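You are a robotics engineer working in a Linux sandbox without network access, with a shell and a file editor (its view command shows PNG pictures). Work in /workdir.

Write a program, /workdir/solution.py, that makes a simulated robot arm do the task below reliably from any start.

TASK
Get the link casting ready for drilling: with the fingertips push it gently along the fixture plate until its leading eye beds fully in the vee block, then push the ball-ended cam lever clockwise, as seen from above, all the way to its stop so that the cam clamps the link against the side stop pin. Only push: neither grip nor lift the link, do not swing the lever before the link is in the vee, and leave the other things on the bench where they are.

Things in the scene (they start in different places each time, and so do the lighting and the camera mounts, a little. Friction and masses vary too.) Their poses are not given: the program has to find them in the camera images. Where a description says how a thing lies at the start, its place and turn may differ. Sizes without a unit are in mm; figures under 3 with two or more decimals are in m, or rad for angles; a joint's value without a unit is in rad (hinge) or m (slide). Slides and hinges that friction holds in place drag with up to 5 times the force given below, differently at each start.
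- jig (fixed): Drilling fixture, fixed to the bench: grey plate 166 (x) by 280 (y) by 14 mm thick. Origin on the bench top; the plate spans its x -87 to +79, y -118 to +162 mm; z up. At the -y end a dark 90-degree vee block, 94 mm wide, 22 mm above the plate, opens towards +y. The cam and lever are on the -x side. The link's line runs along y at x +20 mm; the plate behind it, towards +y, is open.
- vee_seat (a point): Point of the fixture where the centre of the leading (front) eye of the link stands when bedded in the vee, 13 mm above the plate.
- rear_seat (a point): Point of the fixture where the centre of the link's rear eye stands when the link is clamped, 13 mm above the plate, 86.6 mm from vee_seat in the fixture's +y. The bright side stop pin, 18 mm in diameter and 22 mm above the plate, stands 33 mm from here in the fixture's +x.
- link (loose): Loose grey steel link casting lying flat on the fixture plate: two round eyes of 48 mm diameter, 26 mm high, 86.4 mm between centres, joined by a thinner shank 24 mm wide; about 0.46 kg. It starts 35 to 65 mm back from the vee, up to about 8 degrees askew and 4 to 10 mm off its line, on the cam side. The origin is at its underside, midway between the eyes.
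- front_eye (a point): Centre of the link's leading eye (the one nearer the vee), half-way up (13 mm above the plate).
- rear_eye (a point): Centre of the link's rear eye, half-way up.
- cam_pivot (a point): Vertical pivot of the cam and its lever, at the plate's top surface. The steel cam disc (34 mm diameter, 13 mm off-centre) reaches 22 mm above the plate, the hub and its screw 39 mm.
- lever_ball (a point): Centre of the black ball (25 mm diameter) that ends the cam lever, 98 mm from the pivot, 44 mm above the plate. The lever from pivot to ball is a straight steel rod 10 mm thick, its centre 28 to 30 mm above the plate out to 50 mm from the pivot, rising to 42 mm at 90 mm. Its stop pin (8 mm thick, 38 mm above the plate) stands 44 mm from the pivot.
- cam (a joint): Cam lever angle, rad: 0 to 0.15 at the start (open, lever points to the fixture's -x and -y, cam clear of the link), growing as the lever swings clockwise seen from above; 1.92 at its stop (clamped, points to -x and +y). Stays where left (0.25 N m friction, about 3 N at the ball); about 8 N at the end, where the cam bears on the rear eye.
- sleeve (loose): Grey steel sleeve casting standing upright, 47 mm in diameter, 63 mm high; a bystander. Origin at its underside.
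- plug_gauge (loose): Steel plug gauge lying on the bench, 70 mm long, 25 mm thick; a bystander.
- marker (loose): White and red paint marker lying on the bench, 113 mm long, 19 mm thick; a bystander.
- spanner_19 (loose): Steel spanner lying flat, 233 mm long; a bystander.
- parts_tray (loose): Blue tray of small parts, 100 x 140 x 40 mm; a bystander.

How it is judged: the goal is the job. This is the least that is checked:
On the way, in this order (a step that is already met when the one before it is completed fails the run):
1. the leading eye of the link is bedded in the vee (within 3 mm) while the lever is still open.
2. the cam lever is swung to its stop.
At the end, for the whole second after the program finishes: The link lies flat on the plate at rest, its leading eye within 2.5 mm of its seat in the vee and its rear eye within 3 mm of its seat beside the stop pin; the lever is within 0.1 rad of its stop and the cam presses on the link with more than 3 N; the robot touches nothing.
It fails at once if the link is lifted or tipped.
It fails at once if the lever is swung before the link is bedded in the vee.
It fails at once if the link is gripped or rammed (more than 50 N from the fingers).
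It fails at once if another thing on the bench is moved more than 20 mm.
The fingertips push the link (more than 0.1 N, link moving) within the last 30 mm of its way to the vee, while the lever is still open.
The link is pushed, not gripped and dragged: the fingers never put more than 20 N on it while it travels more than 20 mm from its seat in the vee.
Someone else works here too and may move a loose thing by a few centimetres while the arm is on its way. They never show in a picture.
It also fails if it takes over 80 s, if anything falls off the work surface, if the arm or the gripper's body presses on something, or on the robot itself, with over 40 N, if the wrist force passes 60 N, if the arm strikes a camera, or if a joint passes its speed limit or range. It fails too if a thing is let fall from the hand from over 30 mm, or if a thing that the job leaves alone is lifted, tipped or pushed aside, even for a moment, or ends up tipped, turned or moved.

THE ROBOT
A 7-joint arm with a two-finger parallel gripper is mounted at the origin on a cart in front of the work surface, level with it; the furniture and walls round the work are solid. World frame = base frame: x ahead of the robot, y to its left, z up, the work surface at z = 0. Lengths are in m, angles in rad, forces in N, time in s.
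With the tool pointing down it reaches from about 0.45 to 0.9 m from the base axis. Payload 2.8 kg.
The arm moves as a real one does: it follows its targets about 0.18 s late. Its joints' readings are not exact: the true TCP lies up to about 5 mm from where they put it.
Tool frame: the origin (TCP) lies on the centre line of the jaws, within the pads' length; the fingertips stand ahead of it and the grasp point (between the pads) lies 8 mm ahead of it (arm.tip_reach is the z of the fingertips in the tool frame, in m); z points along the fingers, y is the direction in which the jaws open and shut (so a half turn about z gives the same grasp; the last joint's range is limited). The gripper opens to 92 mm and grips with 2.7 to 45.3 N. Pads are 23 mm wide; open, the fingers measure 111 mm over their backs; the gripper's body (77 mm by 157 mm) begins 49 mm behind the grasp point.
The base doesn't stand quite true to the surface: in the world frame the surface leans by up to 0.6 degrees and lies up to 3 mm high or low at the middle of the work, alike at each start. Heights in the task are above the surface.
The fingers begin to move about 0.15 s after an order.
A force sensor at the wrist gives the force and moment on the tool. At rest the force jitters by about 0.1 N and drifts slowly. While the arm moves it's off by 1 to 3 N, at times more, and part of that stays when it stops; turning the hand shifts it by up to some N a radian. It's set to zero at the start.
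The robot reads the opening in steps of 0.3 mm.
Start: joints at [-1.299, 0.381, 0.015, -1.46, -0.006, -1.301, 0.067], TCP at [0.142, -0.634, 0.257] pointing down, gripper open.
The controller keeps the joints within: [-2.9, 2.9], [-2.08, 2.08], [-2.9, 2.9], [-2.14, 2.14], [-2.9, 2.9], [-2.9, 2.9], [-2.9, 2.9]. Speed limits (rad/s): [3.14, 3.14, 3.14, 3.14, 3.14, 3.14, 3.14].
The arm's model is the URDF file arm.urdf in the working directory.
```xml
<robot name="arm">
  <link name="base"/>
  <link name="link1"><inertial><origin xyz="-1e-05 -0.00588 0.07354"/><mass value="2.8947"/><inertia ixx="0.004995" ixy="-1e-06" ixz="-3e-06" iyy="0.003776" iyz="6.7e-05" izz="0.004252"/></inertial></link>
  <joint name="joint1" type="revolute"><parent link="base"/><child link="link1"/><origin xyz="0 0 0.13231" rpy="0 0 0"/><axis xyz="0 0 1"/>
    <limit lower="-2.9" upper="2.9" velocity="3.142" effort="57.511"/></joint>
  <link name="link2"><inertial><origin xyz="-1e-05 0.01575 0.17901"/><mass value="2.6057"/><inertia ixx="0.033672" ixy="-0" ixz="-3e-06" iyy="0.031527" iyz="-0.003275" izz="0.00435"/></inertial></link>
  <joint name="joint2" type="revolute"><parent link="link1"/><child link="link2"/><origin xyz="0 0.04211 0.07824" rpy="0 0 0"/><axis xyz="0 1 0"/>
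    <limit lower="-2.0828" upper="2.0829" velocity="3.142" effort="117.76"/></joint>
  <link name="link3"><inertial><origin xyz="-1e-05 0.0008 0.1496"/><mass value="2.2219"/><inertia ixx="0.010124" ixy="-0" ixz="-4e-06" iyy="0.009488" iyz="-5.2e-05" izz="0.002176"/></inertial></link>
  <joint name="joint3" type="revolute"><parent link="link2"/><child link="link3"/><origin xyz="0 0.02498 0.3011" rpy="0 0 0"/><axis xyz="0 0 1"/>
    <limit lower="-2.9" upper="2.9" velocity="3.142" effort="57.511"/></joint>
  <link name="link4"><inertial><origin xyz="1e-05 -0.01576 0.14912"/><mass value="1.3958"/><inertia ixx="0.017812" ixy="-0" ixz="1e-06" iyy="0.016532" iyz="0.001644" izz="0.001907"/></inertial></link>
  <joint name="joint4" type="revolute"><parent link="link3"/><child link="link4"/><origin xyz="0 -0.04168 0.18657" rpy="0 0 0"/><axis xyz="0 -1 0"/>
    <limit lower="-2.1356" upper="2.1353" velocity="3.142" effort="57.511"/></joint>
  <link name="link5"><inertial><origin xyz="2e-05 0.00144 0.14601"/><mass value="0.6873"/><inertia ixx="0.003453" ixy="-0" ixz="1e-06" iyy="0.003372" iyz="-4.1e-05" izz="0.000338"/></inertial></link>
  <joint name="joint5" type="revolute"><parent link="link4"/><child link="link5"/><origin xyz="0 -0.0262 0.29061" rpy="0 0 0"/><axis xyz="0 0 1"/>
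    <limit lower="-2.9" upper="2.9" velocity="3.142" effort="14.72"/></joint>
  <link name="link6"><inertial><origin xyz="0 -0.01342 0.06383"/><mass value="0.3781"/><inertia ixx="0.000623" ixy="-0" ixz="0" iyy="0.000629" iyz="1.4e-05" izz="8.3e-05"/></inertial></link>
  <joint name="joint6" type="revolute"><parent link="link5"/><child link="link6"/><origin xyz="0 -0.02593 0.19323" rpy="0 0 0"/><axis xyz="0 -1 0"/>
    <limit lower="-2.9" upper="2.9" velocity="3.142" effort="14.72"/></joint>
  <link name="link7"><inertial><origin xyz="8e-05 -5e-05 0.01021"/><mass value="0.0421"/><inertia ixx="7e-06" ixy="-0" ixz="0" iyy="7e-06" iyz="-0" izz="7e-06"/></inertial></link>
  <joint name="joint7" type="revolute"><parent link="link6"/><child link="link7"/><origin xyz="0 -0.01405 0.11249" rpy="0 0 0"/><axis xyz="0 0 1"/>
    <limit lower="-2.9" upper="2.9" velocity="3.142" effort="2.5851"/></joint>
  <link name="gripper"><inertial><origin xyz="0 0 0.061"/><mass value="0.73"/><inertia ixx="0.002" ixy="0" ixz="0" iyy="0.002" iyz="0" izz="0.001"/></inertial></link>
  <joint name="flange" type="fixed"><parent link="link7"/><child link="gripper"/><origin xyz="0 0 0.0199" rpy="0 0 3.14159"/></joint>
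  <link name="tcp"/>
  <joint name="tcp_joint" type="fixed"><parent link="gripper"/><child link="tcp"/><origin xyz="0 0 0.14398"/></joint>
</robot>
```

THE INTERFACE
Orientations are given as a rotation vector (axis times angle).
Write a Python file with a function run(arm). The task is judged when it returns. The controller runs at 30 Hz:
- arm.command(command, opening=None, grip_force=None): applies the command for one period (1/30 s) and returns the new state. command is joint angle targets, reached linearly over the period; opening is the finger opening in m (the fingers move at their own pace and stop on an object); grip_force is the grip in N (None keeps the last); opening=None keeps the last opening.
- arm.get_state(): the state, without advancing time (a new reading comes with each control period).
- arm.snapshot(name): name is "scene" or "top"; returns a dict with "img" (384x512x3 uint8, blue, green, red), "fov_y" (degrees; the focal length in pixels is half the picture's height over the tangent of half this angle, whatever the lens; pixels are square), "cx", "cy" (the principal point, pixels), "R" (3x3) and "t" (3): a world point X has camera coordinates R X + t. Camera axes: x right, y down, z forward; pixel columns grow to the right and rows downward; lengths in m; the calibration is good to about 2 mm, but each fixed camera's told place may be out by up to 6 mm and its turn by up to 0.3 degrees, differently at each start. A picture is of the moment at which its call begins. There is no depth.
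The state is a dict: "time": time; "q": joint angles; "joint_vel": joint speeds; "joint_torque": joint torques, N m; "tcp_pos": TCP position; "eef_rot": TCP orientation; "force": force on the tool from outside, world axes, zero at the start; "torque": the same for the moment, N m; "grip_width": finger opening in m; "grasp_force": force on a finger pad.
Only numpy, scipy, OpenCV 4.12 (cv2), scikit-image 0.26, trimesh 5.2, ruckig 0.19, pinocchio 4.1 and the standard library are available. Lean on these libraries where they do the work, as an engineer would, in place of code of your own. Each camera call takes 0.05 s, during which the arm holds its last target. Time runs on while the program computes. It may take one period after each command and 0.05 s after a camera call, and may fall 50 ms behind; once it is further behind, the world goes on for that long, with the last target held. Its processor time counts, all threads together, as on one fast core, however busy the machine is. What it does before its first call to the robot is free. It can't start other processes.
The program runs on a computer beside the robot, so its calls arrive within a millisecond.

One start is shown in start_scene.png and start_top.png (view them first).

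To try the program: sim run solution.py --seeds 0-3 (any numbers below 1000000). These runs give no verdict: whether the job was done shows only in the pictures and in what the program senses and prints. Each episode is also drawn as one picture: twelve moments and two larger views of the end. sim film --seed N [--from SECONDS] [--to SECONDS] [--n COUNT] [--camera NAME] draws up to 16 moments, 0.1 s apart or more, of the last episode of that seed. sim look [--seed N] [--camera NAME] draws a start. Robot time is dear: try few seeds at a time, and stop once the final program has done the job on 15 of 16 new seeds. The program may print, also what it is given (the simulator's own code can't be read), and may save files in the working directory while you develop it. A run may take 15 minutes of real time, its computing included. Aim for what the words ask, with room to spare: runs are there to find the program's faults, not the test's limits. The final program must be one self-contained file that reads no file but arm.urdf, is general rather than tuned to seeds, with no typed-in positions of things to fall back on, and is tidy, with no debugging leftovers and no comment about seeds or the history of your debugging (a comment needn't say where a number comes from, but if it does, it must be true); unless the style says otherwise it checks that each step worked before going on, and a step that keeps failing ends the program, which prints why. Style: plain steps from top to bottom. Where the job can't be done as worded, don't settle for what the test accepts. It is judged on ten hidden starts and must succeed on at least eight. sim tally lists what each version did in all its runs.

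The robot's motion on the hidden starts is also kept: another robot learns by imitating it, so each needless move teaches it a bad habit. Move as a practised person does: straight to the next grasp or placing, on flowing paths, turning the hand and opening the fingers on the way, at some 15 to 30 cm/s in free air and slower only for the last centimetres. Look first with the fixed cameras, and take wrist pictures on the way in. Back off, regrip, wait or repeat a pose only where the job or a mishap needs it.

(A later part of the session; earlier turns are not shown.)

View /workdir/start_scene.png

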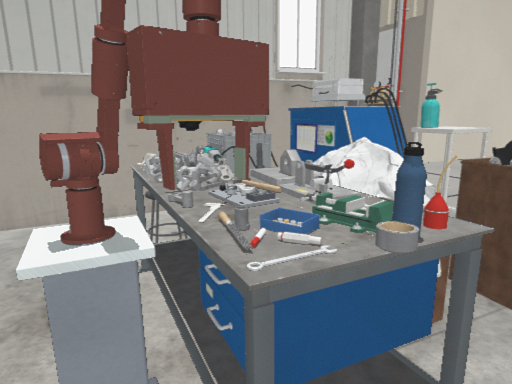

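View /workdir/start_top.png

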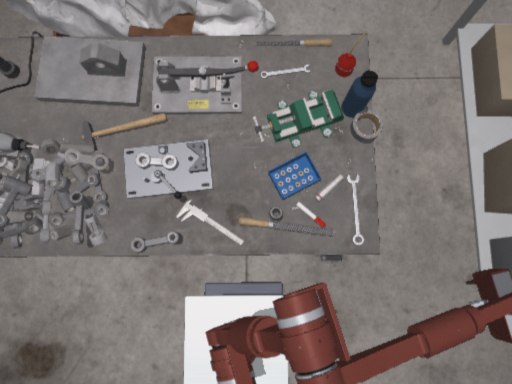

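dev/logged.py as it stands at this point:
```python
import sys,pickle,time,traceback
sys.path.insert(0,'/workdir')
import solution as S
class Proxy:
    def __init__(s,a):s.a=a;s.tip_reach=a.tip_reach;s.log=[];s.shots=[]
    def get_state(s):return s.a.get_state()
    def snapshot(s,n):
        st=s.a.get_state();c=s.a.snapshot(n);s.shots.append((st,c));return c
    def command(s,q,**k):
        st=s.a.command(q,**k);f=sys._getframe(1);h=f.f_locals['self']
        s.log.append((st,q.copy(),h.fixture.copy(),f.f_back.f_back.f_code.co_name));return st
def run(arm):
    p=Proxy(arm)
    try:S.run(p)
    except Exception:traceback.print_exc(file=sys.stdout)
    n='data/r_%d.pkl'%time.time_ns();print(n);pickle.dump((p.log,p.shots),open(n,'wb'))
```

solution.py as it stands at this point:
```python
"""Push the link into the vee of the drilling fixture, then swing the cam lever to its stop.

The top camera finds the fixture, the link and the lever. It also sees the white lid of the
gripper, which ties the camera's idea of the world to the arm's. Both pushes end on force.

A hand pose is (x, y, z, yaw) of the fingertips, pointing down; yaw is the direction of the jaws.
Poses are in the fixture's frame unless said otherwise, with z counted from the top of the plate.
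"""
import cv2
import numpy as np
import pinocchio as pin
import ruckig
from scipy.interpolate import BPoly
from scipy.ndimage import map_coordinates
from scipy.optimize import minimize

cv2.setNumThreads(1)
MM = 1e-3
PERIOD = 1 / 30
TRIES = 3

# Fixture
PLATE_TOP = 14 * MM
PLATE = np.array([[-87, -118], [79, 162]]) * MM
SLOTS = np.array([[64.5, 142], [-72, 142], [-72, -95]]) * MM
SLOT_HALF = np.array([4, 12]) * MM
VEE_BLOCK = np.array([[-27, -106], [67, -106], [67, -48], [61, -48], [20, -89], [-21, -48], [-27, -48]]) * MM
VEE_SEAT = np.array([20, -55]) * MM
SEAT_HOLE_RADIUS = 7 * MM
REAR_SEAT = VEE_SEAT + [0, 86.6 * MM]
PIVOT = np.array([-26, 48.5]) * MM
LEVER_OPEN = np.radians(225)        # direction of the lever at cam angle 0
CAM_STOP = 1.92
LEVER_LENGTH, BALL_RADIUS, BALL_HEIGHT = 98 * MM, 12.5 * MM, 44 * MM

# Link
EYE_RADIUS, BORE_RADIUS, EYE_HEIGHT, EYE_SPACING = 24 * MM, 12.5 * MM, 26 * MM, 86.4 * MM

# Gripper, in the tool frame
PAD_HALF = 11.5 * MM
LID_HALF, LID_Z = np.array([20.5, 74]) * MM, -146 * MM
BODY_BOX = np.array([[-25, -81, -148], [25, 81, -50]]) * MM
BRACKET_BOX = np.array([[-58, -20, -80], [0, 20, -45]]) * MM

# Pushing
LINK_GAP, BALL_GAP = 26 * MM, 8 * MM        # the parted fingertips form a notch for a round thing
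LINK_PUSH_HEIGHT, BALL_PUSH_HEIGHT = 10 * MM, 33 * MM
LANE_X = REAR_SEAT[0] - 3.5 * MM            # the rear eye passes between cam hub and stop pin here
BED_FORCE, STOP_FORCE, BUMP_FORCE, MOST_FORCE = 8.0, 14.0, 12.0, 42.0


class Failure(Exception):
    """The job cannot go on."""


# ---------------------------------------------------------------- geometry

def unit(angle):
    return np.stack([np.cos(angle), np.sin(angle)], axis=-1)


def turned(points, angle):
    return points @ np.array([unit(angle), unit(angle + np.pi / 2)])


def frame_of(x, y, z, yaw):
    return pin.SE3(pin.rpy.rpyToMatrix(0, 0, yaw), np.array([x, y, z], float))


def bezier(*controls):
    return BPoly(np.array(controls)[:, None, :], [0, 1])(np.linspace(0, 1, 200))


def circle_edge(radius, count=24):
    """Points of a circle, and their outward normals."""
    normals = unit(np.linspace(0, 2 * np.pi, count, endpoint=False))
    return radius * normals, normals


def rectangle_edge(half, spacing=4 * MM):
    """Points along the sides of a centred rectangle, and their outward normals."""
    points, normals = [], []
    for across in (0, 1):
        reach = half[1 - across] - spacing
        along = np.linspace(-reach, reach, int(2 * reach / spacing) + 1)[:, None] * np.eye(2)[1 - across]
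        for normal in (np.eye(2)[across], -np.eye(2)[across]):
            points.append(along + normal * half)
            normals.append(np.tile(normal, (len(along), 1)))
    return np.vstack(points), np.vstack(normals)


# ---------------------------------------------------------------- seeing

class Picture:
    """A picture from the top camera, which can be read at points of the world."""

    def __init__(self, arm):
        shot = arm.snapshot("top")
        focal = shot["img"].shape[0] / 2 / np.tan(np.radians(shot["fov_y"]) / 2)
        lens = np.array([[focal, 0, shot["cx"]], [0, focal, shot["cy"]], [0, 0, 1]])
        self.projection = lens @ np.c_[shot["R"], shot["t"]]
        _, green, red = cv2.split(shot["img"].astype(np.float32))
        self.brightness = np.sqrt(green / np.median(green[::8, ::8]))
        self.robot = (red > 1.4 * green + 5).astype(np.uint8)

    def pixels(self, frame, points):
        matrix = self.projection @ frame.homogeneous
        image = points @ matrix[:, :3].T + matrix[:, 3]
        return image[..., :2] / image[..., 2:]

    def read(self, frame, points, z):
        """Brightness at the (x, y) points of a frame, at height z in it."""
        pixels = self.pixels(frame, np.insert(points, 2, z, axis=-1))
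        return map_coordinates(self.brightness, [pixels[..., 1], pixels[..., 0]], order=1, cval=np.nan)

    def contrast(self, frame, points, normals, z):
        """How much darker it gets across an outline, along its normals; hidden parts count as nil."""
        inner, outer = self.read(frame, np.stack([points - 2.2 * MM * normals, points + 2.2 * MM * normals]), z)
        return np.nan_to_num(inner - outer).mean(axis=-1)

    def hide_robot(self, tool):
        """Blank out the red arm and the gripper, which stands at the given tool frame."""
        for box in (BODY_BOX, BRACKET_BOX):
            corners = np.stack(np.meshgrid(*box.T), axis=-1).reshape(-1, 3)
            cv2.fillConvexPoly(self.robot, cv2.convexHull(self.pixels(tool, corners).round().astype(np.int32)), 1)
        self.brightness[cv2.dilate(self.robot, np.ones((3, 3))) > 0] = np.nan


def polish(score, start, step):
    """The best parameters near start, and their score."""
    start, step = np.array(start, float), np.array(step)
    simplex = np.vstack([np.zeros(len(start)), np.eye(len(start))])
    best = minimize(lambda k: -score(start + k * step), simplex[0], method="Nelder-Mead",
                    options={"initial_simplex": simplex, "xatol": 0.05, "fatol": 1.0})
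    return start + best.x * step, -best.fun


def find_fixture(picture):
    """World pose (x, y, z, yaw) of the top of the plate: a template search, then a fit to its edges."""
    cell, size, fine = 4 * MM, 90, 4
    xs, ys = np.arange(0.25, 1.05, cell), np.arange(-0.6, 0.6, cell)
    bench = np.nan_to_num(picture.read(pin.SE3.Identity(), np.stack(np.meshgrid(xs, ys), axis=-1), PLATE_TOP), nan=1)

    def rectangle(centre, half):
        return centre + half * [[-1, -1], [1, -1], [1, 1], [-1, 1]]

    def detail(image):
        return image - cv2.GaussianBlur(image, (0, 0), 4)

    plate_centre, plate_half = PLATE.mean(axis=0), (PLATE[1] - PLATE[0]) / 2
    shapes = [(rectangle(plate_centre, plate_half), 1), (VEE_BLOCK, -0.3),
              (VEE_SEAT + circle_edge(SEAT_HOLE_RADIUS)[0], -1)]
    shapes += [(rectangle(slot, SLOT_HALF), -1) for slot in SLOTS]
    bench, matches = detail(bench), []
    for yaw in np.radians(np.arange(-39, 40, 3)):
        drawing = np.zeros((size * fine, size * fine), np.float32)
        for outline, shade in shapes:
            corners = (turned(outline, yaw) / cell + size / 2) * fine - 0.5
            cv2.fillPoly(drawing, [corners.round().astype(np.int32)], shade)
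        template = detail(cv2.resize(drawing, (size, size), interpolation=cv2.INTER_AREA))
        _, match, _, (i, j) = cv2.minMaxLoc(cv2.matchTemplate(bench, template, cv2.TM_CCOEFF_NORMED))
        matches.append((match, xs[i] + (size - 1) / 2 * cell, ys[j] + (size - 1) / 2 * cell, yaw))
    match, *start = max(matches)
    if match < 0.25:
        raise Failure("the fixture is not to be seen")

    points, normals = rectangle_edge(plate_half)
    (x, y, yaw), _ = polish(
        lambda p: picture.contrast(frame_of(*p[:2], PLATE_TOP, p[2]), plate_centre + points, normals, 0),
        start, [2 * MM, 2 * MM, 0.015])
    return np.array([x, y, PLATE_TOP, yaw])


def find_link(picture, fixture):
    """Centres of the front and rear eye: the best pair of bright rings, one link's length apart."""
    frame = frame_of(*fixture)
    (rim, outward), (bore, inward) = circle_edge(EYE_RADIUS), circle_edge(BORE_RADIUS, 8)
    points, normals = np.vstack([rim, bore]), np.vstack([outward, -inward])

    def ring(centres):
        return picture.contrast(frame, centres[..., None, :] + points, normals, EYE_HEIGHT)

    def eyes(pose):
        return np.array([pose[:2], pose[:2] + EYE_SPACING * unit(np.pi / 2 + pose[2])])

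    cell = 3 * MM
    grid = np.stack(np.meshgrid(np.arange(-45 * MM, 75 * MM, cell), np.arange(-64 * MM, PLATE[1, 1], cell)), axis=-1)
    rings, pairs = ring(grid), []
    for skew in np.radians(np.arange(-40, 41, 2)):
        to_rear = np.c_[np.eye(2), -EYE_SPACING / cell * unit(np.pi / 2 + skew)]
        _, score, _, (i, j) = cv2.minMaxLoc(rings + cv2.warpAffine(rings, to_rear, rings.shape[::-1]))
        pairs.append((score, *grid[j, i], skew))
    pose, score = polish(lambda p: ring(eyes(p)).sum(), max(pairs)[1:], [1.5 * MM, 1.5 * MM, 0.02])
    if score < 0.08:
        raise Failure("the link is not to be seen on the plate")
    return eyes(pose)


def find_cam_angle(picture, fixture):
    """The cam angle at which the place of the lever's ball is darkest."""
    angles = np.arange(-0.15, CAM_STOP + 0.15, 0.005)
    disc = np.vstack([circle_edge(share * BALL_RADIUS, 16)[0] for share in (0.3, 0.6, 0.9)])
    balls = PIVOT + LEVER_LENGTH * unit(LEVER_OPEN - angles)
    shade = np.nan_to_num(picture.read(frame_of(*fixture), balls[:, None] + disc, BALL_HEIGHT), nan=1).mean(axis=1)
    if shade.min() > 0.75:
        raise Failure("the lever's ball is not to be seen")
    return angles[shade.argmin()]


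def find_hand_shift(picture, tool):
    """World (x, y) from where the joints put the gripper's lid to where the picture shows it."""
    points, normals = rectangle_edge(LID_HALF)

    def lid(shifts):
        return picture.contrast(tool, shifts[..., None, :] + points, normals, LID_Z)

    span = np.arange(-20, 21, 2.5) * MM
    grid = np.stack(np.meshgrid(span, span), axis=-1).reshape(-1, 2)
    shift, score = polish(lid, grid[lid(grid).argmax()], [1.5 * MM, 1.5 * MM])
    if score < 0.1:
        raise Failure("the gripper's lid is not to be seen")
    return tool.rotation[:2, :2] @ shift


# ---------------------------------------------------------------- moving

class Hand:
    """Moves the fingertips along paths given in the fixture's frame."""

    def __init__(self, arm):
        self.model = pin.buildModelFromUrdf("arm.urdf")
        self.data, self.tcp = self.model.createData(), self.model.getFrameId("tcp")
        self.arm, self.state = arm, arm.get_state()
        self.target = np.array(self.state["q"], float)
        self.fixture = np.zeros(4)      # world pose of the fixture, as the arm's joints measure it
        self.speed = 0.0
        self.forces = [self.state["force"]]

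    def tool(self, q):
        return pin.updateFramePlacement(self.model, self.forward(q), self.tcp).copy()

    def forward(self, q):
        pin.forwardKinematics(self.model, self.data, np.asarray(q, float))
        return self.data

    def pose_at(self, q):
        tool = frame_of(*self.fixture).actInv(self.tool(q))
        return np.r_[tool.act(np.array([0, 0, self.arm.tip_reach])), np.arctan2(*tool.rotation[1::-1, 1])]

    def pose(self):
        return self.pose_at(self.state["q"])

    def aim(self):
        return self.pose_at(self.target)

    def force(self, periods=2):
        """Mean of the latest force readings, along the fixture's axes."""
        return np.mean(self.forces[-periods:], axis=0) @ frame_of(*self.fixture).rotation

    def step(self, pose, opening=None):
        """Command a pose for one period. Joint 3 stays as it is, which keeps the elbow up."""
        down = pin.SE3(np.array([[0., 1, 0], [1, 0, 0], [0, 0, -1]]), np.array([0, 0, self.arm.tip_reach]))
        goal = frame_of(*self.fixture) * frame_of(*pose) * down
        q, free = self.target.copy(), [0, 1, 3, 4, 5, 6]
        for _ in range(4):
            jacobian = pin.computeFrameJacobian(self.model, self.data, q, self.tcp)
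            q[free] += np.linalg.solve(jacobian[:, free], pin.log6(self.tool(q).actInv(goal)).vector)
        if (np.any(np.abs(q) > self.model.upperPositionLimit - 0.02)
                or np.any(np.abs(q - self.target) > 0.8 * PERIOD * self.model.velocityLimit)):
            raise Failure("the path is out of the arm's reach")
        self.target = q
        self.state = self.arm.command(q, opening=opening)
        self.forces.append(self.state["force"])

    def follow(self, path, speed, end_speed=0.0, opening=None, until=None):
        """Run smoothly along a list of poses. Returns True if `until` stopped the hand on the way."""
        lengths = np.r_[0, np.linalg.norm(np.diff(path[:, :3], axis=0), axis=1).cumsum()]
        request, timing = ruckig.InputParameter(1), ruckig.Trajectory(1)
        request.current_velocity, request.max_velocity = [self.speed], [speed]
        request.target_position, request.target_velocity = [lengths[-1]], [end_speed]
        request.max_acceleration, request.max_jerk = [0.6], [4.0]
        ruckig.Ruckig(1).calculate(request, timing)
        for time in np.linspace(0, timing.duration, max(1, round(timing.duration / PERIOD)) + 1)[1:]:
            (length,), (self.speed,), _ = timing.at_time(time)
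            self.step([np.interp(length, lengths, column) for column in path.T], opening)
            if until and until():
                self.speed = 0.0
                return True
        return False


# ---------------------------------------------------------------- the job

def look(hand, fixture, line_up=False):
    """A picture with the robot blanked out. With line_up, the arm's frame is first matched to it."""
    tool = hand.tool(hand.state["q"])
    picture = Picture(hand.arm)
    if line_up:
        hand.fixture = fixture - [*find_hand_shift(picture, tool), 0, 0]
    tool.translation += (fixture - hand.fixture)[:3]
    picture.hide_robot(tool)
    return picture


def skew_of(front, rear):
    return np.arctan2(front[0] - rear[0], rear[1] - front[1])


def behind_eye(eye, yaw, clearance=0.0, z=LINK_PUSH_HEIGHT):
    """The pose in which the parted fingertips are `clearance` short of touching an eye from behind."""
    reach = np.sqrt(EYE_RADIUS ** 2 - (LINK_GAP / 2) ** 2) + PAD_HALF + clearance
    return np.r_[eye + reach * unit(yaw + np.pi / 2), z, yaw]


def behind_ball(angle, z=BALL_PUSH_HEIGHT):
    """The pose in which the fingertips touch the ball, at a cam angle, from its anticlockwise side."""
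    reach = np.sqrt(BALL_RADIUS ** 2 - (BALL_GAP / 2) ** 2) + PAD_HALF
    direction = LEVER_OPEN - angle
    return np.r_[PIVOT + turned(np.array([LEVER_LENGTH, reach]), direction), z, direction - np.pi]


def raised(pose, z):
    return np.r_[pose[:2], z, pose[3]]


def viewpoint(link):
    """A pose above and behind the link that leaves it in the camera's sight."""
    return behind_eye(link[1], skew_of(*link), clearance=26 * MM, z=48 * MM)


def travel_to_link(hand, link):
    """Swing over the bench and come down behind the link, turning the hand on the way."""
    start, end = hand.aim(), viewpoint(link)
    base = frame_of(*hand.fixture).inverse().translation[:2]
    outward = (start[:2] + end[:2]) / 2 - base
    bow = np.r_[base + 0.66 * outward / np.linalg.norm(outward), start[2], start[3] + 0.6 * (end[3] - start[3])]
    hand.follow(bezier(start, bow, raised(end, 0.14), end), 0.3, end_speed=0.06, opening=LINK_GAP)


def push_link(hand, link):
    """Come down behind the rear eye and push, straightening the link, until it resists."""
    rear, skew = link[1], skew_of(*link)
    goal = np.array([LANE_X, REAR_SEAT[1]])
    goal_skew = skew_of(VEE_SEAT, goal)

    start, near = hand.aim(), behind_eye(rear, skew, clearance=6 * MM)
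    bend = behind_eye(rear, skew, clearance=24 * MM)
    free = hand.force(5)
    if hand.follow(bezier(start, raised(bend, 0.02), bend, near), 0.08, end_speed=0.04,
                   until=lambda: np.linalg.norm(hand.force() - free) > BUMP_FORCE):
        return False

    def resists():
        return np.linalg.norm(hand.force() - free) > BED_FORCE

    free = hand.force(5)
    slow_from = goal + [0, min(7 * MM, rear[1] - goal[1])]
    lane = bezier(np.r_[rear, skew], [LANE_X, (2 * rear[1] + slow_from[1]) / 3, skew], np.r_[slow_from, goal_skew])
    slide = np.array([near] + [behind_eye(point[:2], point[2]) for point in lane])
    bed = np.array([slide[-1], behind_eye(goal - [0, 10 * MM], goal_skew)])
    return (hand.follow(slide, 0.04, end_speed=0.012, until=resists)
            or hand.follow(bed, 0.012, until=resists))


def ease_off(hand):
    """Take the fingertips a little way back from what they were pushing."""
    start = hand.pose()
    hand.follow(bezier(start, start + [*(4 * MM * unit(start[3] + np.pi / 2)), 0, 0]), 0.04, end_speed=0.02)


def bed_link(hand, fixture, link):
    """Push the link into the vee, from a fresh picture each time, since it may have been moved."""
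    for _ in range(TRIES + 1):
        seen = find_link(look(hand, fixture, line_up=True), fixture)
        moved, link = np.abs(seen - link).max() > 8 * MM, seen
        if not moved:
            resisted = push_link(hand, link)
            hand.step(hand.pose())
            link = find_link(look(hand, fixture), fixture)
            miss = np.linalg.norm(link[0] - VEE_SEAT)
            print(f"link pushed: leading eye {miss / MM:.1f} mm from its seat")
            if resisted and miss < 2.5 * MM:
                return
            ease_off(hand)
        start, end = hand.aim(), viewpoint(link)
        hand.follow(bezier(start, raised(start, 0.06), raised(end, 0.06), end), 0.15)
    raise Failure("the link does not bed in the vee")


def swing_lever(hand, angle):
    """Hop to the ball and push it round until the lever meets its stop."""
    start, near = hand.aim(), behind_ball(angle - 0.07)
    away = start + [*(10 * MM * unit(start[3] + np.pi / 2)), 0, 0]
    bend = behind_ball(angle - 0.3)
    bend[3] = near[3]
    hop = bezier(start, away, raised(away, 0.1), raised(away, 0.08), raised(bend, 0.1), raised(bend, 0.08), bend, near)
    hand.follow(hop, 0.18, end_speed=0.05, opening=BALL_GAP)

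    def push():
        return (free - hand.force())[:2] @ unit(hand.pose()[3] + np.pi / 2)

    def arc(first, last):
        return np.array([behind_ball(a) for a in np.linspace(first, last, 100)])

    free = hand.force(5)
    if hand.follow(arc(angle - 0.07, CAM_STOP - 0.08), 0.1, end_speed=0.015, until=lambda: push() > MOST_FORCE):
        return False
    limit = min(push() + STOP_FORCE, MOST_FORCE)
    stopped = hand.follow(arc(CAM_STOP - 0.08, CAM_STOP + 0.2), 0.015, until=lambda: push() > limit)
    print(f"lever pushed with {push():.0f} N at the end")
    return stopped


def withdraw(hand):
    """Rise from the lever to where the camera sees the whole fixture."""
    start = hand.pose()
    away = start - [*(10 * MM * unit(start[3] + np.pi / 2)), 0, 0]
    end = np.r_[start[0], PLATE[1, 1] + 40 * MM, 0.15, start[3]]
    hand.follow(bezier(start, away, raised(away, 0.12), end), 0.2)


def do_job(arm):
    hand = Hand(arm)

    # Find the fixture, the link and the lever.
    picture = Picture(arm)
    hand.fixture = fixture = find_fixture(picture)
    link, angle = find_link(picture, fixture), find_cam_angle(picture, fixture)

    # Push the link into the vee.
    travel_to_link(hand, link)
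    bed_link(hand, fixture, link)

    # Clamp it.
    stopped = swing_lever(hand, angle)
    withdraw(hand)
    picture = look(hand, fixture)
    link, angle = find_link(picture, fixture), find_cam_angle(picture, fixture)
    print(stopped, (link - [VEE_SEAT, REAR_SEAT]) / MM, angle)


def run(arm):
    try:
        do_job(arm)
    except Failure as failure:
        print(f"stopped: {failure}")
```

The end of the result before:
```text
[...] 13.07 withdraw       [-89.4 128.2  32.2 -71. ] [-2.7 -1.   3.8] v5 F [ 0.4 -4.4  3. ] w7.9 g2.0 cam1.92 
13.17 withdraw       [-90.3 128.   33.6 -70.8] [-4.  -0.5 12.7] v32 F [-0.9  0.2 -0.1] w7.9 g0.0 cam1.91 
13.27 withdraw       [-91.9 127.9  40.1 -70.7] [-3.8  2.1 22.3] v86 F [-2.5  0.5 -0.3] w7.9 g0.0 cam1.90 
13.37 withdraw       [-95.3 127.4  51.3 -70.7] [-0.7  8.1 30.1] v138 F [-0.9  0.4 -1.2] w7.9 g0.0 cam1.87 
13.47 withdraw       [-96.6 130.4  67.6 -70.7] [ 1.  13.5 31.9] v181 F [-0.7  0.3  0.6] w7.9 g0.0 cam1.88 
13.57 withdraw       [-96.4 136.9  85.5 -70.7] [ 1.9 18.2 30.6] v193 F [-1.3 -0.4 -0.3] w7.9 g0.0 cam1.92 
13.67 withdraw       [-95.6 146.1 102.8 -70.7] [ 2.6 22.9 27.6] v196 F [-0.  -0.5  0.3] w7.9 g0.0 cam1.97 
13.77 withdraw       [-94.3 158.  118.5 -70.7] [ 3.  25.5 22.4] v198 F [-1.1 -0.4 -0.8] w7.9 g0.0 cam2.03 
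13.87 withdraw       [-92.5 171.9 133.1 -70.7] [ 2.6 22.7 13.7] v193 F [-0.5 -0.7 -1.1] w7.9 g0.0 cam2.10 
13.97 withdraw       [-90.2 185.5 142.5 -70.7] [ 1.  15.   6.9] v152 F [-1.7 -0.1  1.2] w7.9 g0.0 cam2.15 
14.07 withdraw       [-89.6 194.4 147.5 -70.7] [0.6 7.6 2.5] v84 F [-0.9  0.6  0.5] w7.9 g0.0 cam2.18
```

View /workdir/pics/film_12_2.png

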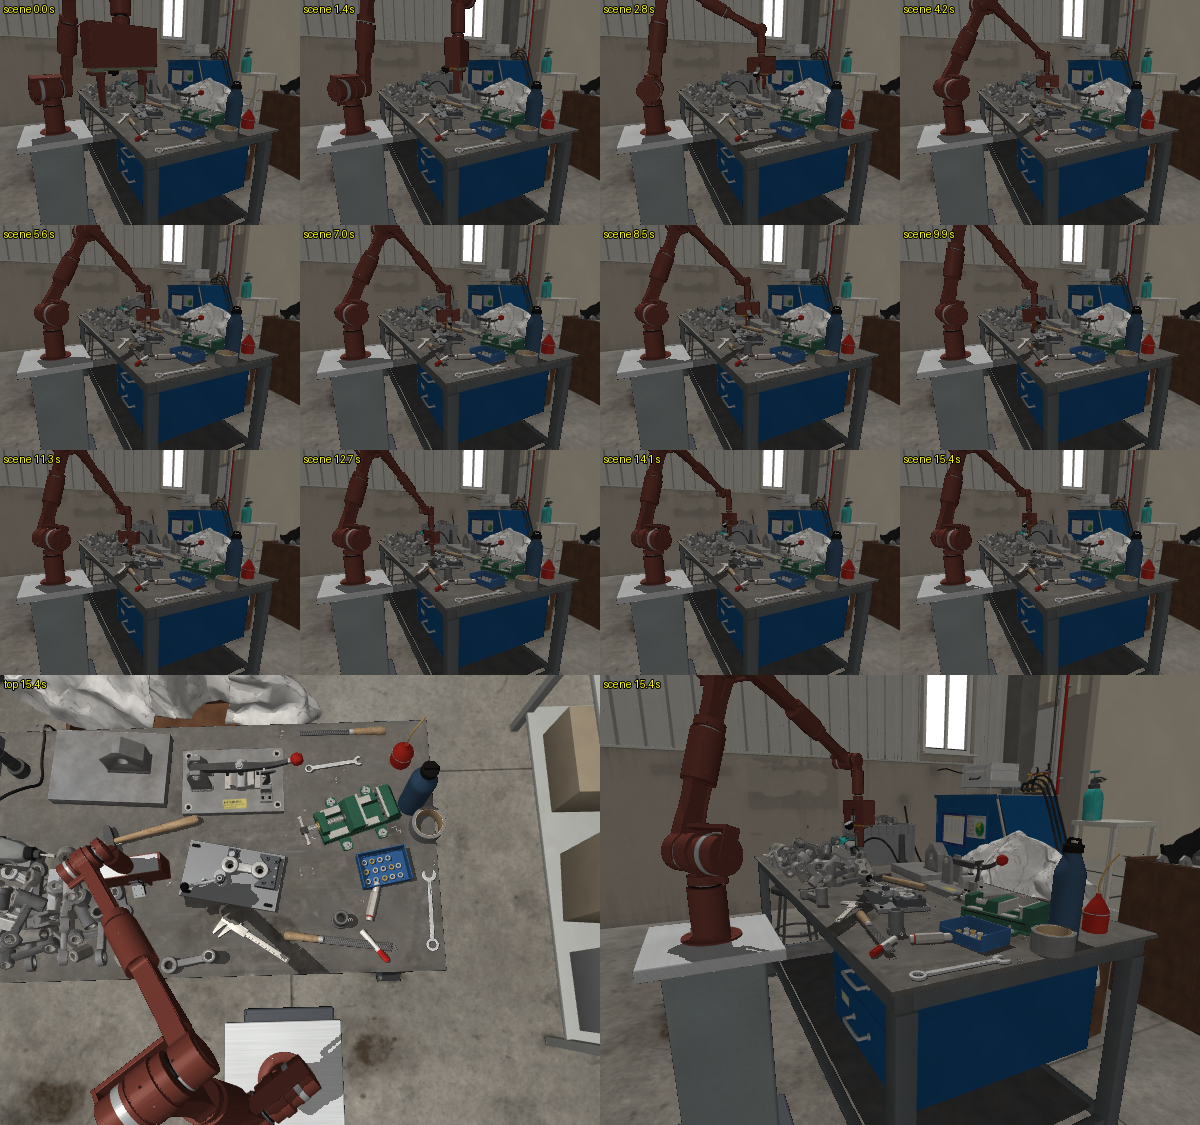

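```bash
cd /workdir; python3 - <<'E'
s=open('solution.py').read()
a=s.index('class Hand:')
s=s[:a]+'''class Hand:
    """Moves the fingertips along paths given in the fixture's frame."""

    def __init__(self, arm):
        self.model = pin.buildModelFromUrdf("arm.urdf")
        self.data, self.tcp = self.model.createData(), self.model.getFrameId("tcp")
        self.arm, self.states = arm, [arm.get_state()]
        self.target = np.array(self.states[-1]["q"], float)
        self.fixture = np.zeros(4)      # world pose of the fixture, as the arm's joints measure it
        self.speed = 0.0

    def tool(self, q):
        pin.framesForwardKinematics(self.model, self.data, np.asarray(q, float))
        return self.data.oMf[self.tcp].copy()

    def pose_at(self, q):
        tool = frame_of(*self.fixture).actInv(self.tool(q))
        yaw = np.arctan2(tool.rotation[1, 1], tool.rotation[0, 1])
        wound = q[0] - q[6] - np.pi / 2 - self.fixture[3]       # roughly the yaw, but with its whole turns
        yaw += 2 * np.pi * np.round((wound - yaw) / (2 * np.pi))
        return np.r_[tool.act(np.array([0, 0, self.arm.tip_reach])), yaw]

    def pose(self):
        return self.pose_at(self.states[-1]["q"])

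    def aim(self):
        return self.pose_at(self.target)

    def force(self, periods=2):
        return np.mean([state["force"] for state in self.states[-periods:]], axis=0)

    def load(self, free):
        """Size of the force on the hand, over a reading taken while it was free."""
        return np.linalg.norm(self.force() - free)

    def pace(self, periods=5):
        """Measured speed over the latest periods."""
        then, now = self.states[-1 - periods], self.states[-1]
        return np.linalg.norm(now["tcp_pos"] - then["tcp_pos"]) / (now["time"] - then["time"])

    def step(self, pose, opening):
        """Command a pose for one period. Joint 3 stays as it is, which keeps the elbow up."""
        down = pin.SE3(np.array([[0., 1, 0], [1, 0, 0], [0, 0, -1]]), np.array([0, 0, self.arm.tip_reach]))
        goal = frame_of(*self.fixture) * frame_of(*pose) * down
        q, free = self.target.copy(), [0, 1, 3, 4, 5, 6]
        for _ in range(4):
            jacobian = pin.computeFrameJacobian(self.model, self.data, q, self.tcp)
            q[free] += np.linalg.solve(jacobian[:, free], pin.log6(self.tool(q).actInv(goal)).vector)
        if (np.any(np.abs(q) > self.model.upperPositionLimit - 0.02)
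                or np.any(np.abs(q - self.target) > 0.8 * PERIOD * self.model.velocityLimit)):
            raise Failure("the path is out of the arm's reach")
        self.target = q
        self.states.append(self.arm.command(q, opening=opening))

    def follow(self, path, speed, end_speed=0.0, opening=None, until=None):
        """Run smoothly along a list of poses. Returns True if `until` stopped the hand on the way.

        The fingers go to `opening` only once they are above the link, so that they never pinch it.
        """
        lengths = np.r_[0, np.linalg.norm(np.diff(path[:, :3], axis=0), axis=1).cumsum()]
        request, timing = ruckig.InputParameter(1), ruckig.Trajectory(1)
        request.current_velocity, request.max_velocity = [self.speed], [speed]
        request.target_position, request.target_velocity = [lengths[-1]], [end_speed]
        request.max_acceleration, request.max_jerk = [0.6], [4.0]
        ruckig.Ruckig(1).calculate(request, timing)
        for time in np.linspace(0, timing.duration, max(1, round(timing.duration / PERIOD)) + 1)[1:]:
            (length,), (self.speed,), _ = timing.at_time(time)
            above_link = self.pose()[2] > EYE_HEIGHT + 5 * MM
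            self.step([np.interp(length, lengths, column) for column in path.T], opening if above_link else None)
            if until and until():
                self.speed = 0.0
                return True
        return False


# ---------------------------------------------------------------- where the hand goes

def skew_of(front, rear):
    return np.arctan2(front[0] - rear[0], rear[1] - front[1])


def behind_eye(eye, yaw, clearance=0.0, z=LINK_PUSH_HEIGHT):
    """The pose in which the parted fingertips are `clearance` short of touching an eye from behind."""
    reach = np.sqrt(EYE_RADIUS ** 2 - (LINK_GAP / 2) ** 2) + PAD_HALF + clearance
    return np.r_[eye + reach * unit(yaw + np.pi / 2), z, yaw]


def behind_ball(angle):
    """The pose in which the fingertips touch the ball, at a cam angle, from its anticlockwise side."""
    reach = np.sqrt(BALL_RADIUS ** 2 - (BALL_GAP / 2) ** 2) + PAD_HALF
    direction = LEVER_OPEN - angle
    return np.r_[PIVOT + turned(np.array([LEVER_LENGTH, reach]), direction), BALL_PUSH_HEIGHT, direction - np.pi]


def viewpoint(link):
    """A pose above and behind the link that leaves it in the camera's sight."""
    return behind_eye(link[1], skew_of(*link), clearance=26 * MM, z=48 * MM)


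def raised(pose, z):
    return np.r_[pose[:2], z, pose[3]]


def stepped(pose, distance):
    """The pose moved across the jaws: away from the link if positive, away from the ball if negative."""
    return pose + [*(distance * unit(pose[3] + np.pi / 2)), 0, 0]


# ---------------------------------------------------------------- the steps of the job

def look(hand, fixture, line_up=False):
    """A picture with the robot blanked out. With line_up, the arm's frame is first matched to it."""
    tool = hand.tool(hand.arm.get_state()["q"])
    picture = Picture(hand.arm)
    if line_up:
        hand.fixture = fixture - [*find_hand_shift(picture, tool), 0, 0]
    tool.translation += (fixture - hand.fixture)[:3]
    picture.hide_robot(tool)
    return picture


def travel_to_link(hand, link):
    """Swing over the bench and come down behind the link, turning the hand on the way."""
    start, end = hand.aim(), viewpoint(link)
    base = frame_of(*hand.fixture).inverse().translation[:2]
    outward = (start[:2] + end[:2]) / 2 - base
    bow = np.r_[base + BOW_RADIUS * outward / np.linalg.norm(outward), start[2], start[3] + 0.6 * (end[3] - start[3])]
    hand.follow(bezier(start, bow, raised(end, 0.14), end), 0.3, end_speed=0.06, opening=LINK_GAP)


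def push_link(hand, link):
    """Come down behind the rear eye and push, straightening the link. Returns True if it came to resist."""
    rear, skew = link[1], skew_of(*link)
    near, bend = behind_eye(rear, skew, clearance=6 * MM), behind_eye(rear, skew, clearance=24 * MM)
    free = hand.force(8)
    if hand.follow(bezier(hand.aim(), raised(bend, 0.02), bend, near), 0.08, end_speed=0.04,
                   until=lambda: hand.load(free) > BUMP_FORCE):
        return False

    goal = np.array([LANE_X, REAR_SEAT[1]])
    goal_skew = skew_of(VEE_SEAT, goal)
    slow_from = goal + [0, min(5 * MM, rear[1] - goal[1])]
    lane = bezier(np.r_[rear, skew], [LANE_X, (2 * rear[1] + slow_from[1]) / 3, skew], np.r_[slow_from, goal_skew])
    slide = np.array([near] + [behind_eye(point[:2], point[2]) for point in lane])
    bed = np.array([slide[-1], behind_eye(goal - [0, 20 * MM], goal_skew)])
    free = hand.force(8)

    def resists():
        return hand.load(free) > BED_FORCE

    return hand.follow(slide, 0.04, end_speed=0.015, until=resists) or hand.follow(bed, 0.015, until=resists)


def bed_link(hand, fixture, link):
    """Push the link into the vee, going by a fresh picture, since it may have been moved."""
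    for _ in range(TRIES):
        expected, link = link, find_link(look(hand, fixture, line_up=True), fixture)
        under_hand = link[1, 1] - expected[1, 1] > 8 * MM
        if not under_hand:
            resisted = push_link(hand, link)
            hand.follow(bezier(hand.aim(), stepped(hand.pose(), 4 * MM)), 0.06, end_speed=0.03)
            link = find_link(look(hand, fixture), fixture)
            miss = np.linalg.norm(link[0] - VEE_SEAT)
            print(f"link pushed: leading eye {miss / MM:.1f} mm from its seat")
            if resisted and miss < SEAT_TOLERANCE:
                return
        start, end = hand.aim(), viewpoint(link)
        hand.follow(bezier(start, raised(start, 0.06), raised(end, 0.06), end), 0.15, end_speed=0.03)
    raise Failure("the link does not bed in the vee")


def push_lever(hand, angle):
    """Hop to the ball and push it round. Returns True if the lever stalled where its stop is."""
    start, near = hand.aim(), behind_ball(angle - 0.07)
    bend = stepped(near, -24 * MM)
    over = max(start[2], 0.085)
    hand.follow(bezier(start, raised(stepped(start, 6 * MM), over), raised(bend, over), raised(bend, 0.06), bend, near),
                0.18, end_speed=0.05, opening=BALL_GAP)
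    free = hand.force(8)

    def arc(first, last):
        return np.array([behind_ball(a) for a in np.linspace(first, last, 100)])

    def overloaded():
        return hand.load(free) > MOST_FORCE

    def at_stop():
        beyond = (hand.pose() - behind_ball(CAM_STOP))[:2] @ unit(LEVER_OPEN - CAM_STOP - np.pi / 2)
        return beyond > -5 * MM and (overloaded() or hand.pace() < 0.006 and hand.load(free) > STOP_FORCE)

    slow_from = max(CAM_STOP - 0.04, angle)
    if not hand.follow(arc(angle - 0.07, slow_from), 0.1, end_speed=0.02, until=overloaded):
        hand.follow(arc(slow_from, CAM_STOP + 0.35), 0.02, until=lambda: at_stop() or overloaded())
    print(f"lever pushed: {hand.load(free):.0f} N on the hand at the end")
    return at_stop()


def withdraw(hand):
    """Rise from the lever to where the camera sees the whole fixture."""
    start, away = hand.aim(), stepped(hand.pose(), -20 * MM)
    end = np.r_[away[0], PLATE[1, 1] + 30 * MM, 0.14, start[3]]
    hand.follow(bezier(start, away, raised(away, 0.11), end), 0.2)


def clamp_link(hand, fixture, angle):
    """Swing the lever to its stop and check, with the hand clear, that the link lies in its seats."""
    for _ in range(TRIES):
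        stalled = push_lever(hand, angle)
        withdraw(hand)
        picture = look(hand, fixture)
        angle = find_cam_angle(picture, fixture)
        front_miss, rear_miss = np.linalg.norm(find_link(picture, fixture) - [VEE_SEAT, REAR_SEAT], axis=1)
        print(f"cam at {angle:.2f} rad; eyes {front_miss / MM:.1f} and {rear_miss / MM:.1f} mm from their seats")
        if stalled and angle > CAM_STOP - 0.08:
            if max(front_miss, rear_miss) > SEAT_TOLERANCE:
                raise Failure("the lever is at its stop, but the link is off its seats")
            return
    raise Failure("the lever does not reach its stop")


def run(arm):
    try:
        hand = Hand(arm)

        picture = Picture(arm)
        hand.fixture = fixture = find_fixture(picture)
        link = find_link(picture, fixture)
        angle = find_cam_angle(picture, fixture)

        travel_to_link(hand, link)
        bed_link(hand, fixture, link)
        clamp_link(hand, fixture, angle)
        print("done: the link is bedded and clamped")
    except Failure as failure:
        print(f"stopped: {failure}")
'''
s=s.replace("BED_FORCE, STOP_FORCE, BUMP_FORCE, MOST_FORCE = 8.0, 14.0, 12.0, 42.0\n","""BOW_RADIUS = 0.66                           # bends the way to the fixture round the arm's own base
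SEAT_TOLERANCE = 2.5 * MM
BED_FORCE, STOP_FORCE = 8.0, 15.0           # pressed home: the link in the vee, the lever on its stop
BUMP_FORCE, MOST_FORCE = 12.0, 48.0         # give up: on the way down to the link, on the lever
""")
open('solution.py','w').write(s)
E
sim run dev/logged.py --seeds 0-1,3-6 || sim run dev/logged.py --seeds 0-5
```

```text
seed 0: ran (23.6 s, 0.4 s of it while the program computed)
  peaks (forces smoothed over 0.04 s; joint_speed as a share of its limit): {'wrist_N': 41.08, 'joint_speed': 0.46}
  printed:
    link pushed: leading eye 1.2 mm from its seat
    lever pushed: 36 N on the hand at the end
    cam at 0.89 rad; eyes 1.2 and 1.4 mm from their seats
    lever pushed: 16 N on the hand at the end
    cam at 1.80 rad; eyes 1.2 and 1.4 mm from their seats
    lever pushed: 17 N on the hand at the end
    cam at 1.80 rad; eyes 1.2 and 1.4 mm from their seats
    stopped: the lever does not reach its stop
    data/r_1799215817283270348.pkl
seed 1: ran (14.8 s, 0.27 s of it while the program computed)
  peaks (forces smoothed over 0.04 s; joint_speed as a share of its limit): {'wrist_N': 37.48, 'joint_speed': 0.38}
  printed:
    link pushed: leading eye 1.3 mm from its seat
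    lever pushed: 27 N on the hand at the end
    stopped: the lever's ball is not to be seen
    data/r_1799215802972486853.pkl
seed 3: ran (21.88 s, 0.12 s of it while the program computed)
  peaks (forces smoothed over 0.04 s; joint_speed as a share of its limit): {'wrist_N': 36.04, 'joint_speed': 0.4}
  printed:
    link pushed: leading eye 2.2 mm from its seat
    lever pushed: 30 N on the hand at the end
    cam at 1.75 rad; eyes 1.3 and 1.4 mm from their seats
    lever pushed: 17 N on the hand at the end
    cam at 1.80 rad; eyes 1.3 and 1.4 mm from their seats
    lever pushed: 15 N on the hand at the end
    cam at 1.80 rad; eyes 1.3 and 1.4 mm from their seats
    stopped: the lever does not reach its stop
    data/r_1799215815406357492.pkl
seed 4: ran (14.17 s)
  peaks (forces smoothed over 0.04 s; joint_speed as a share of its limit): {'wrist_N': 34.95, 'joint_speed': 0.44}
  printed:
    link pushed: leading eye 1.9 mm from its seat
    lever pushed: 28 N on the hand at the end
    stopped: the lever's ball is not to be seen
    data/r_1799215802839651963.pkl
seed 5: ran (14.5 s)
  peaks (forces smoothed over 0.04 s; joint_speed as a share of its limit): {'wrist_N': 33.63, 'joint_speed': 0.41}
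  printed:
    link pushed: leading eye 1.3 mm from its seat
    lever pushed: 28 N on the hand at the end
    cam at 1.84 rad; eyes 1.4 and 1.5 mm from their seats
    done: the link is bedded and clamped
    data/r_1799215832609214361.pkl
seed 6: ran (1.44 s, 0.09 s of it while the program computed)
  peaks (forces smoothed over 0.04 s; joint_speed as a share of its limit): {'wrist_N': 0.01, 'joint_speed': 0.0}
  printed:
    stopped: the lever's ball is not to be seen
    data/r_1799215816506287886.pkl
seed 0 drawn, picture: /workdir/pics/film_18_0.png
seed 1 drawn, picture: /workdir/pics/film_18_1.png
seed 3 drawn, picture: /workdir/pics/film_18_3.png
seed 4 drawn, picture: /workdir/pics/film_18_4.png
seed 5 drawn, picture: /workdir/pics/film_18_5.png
6 run
```

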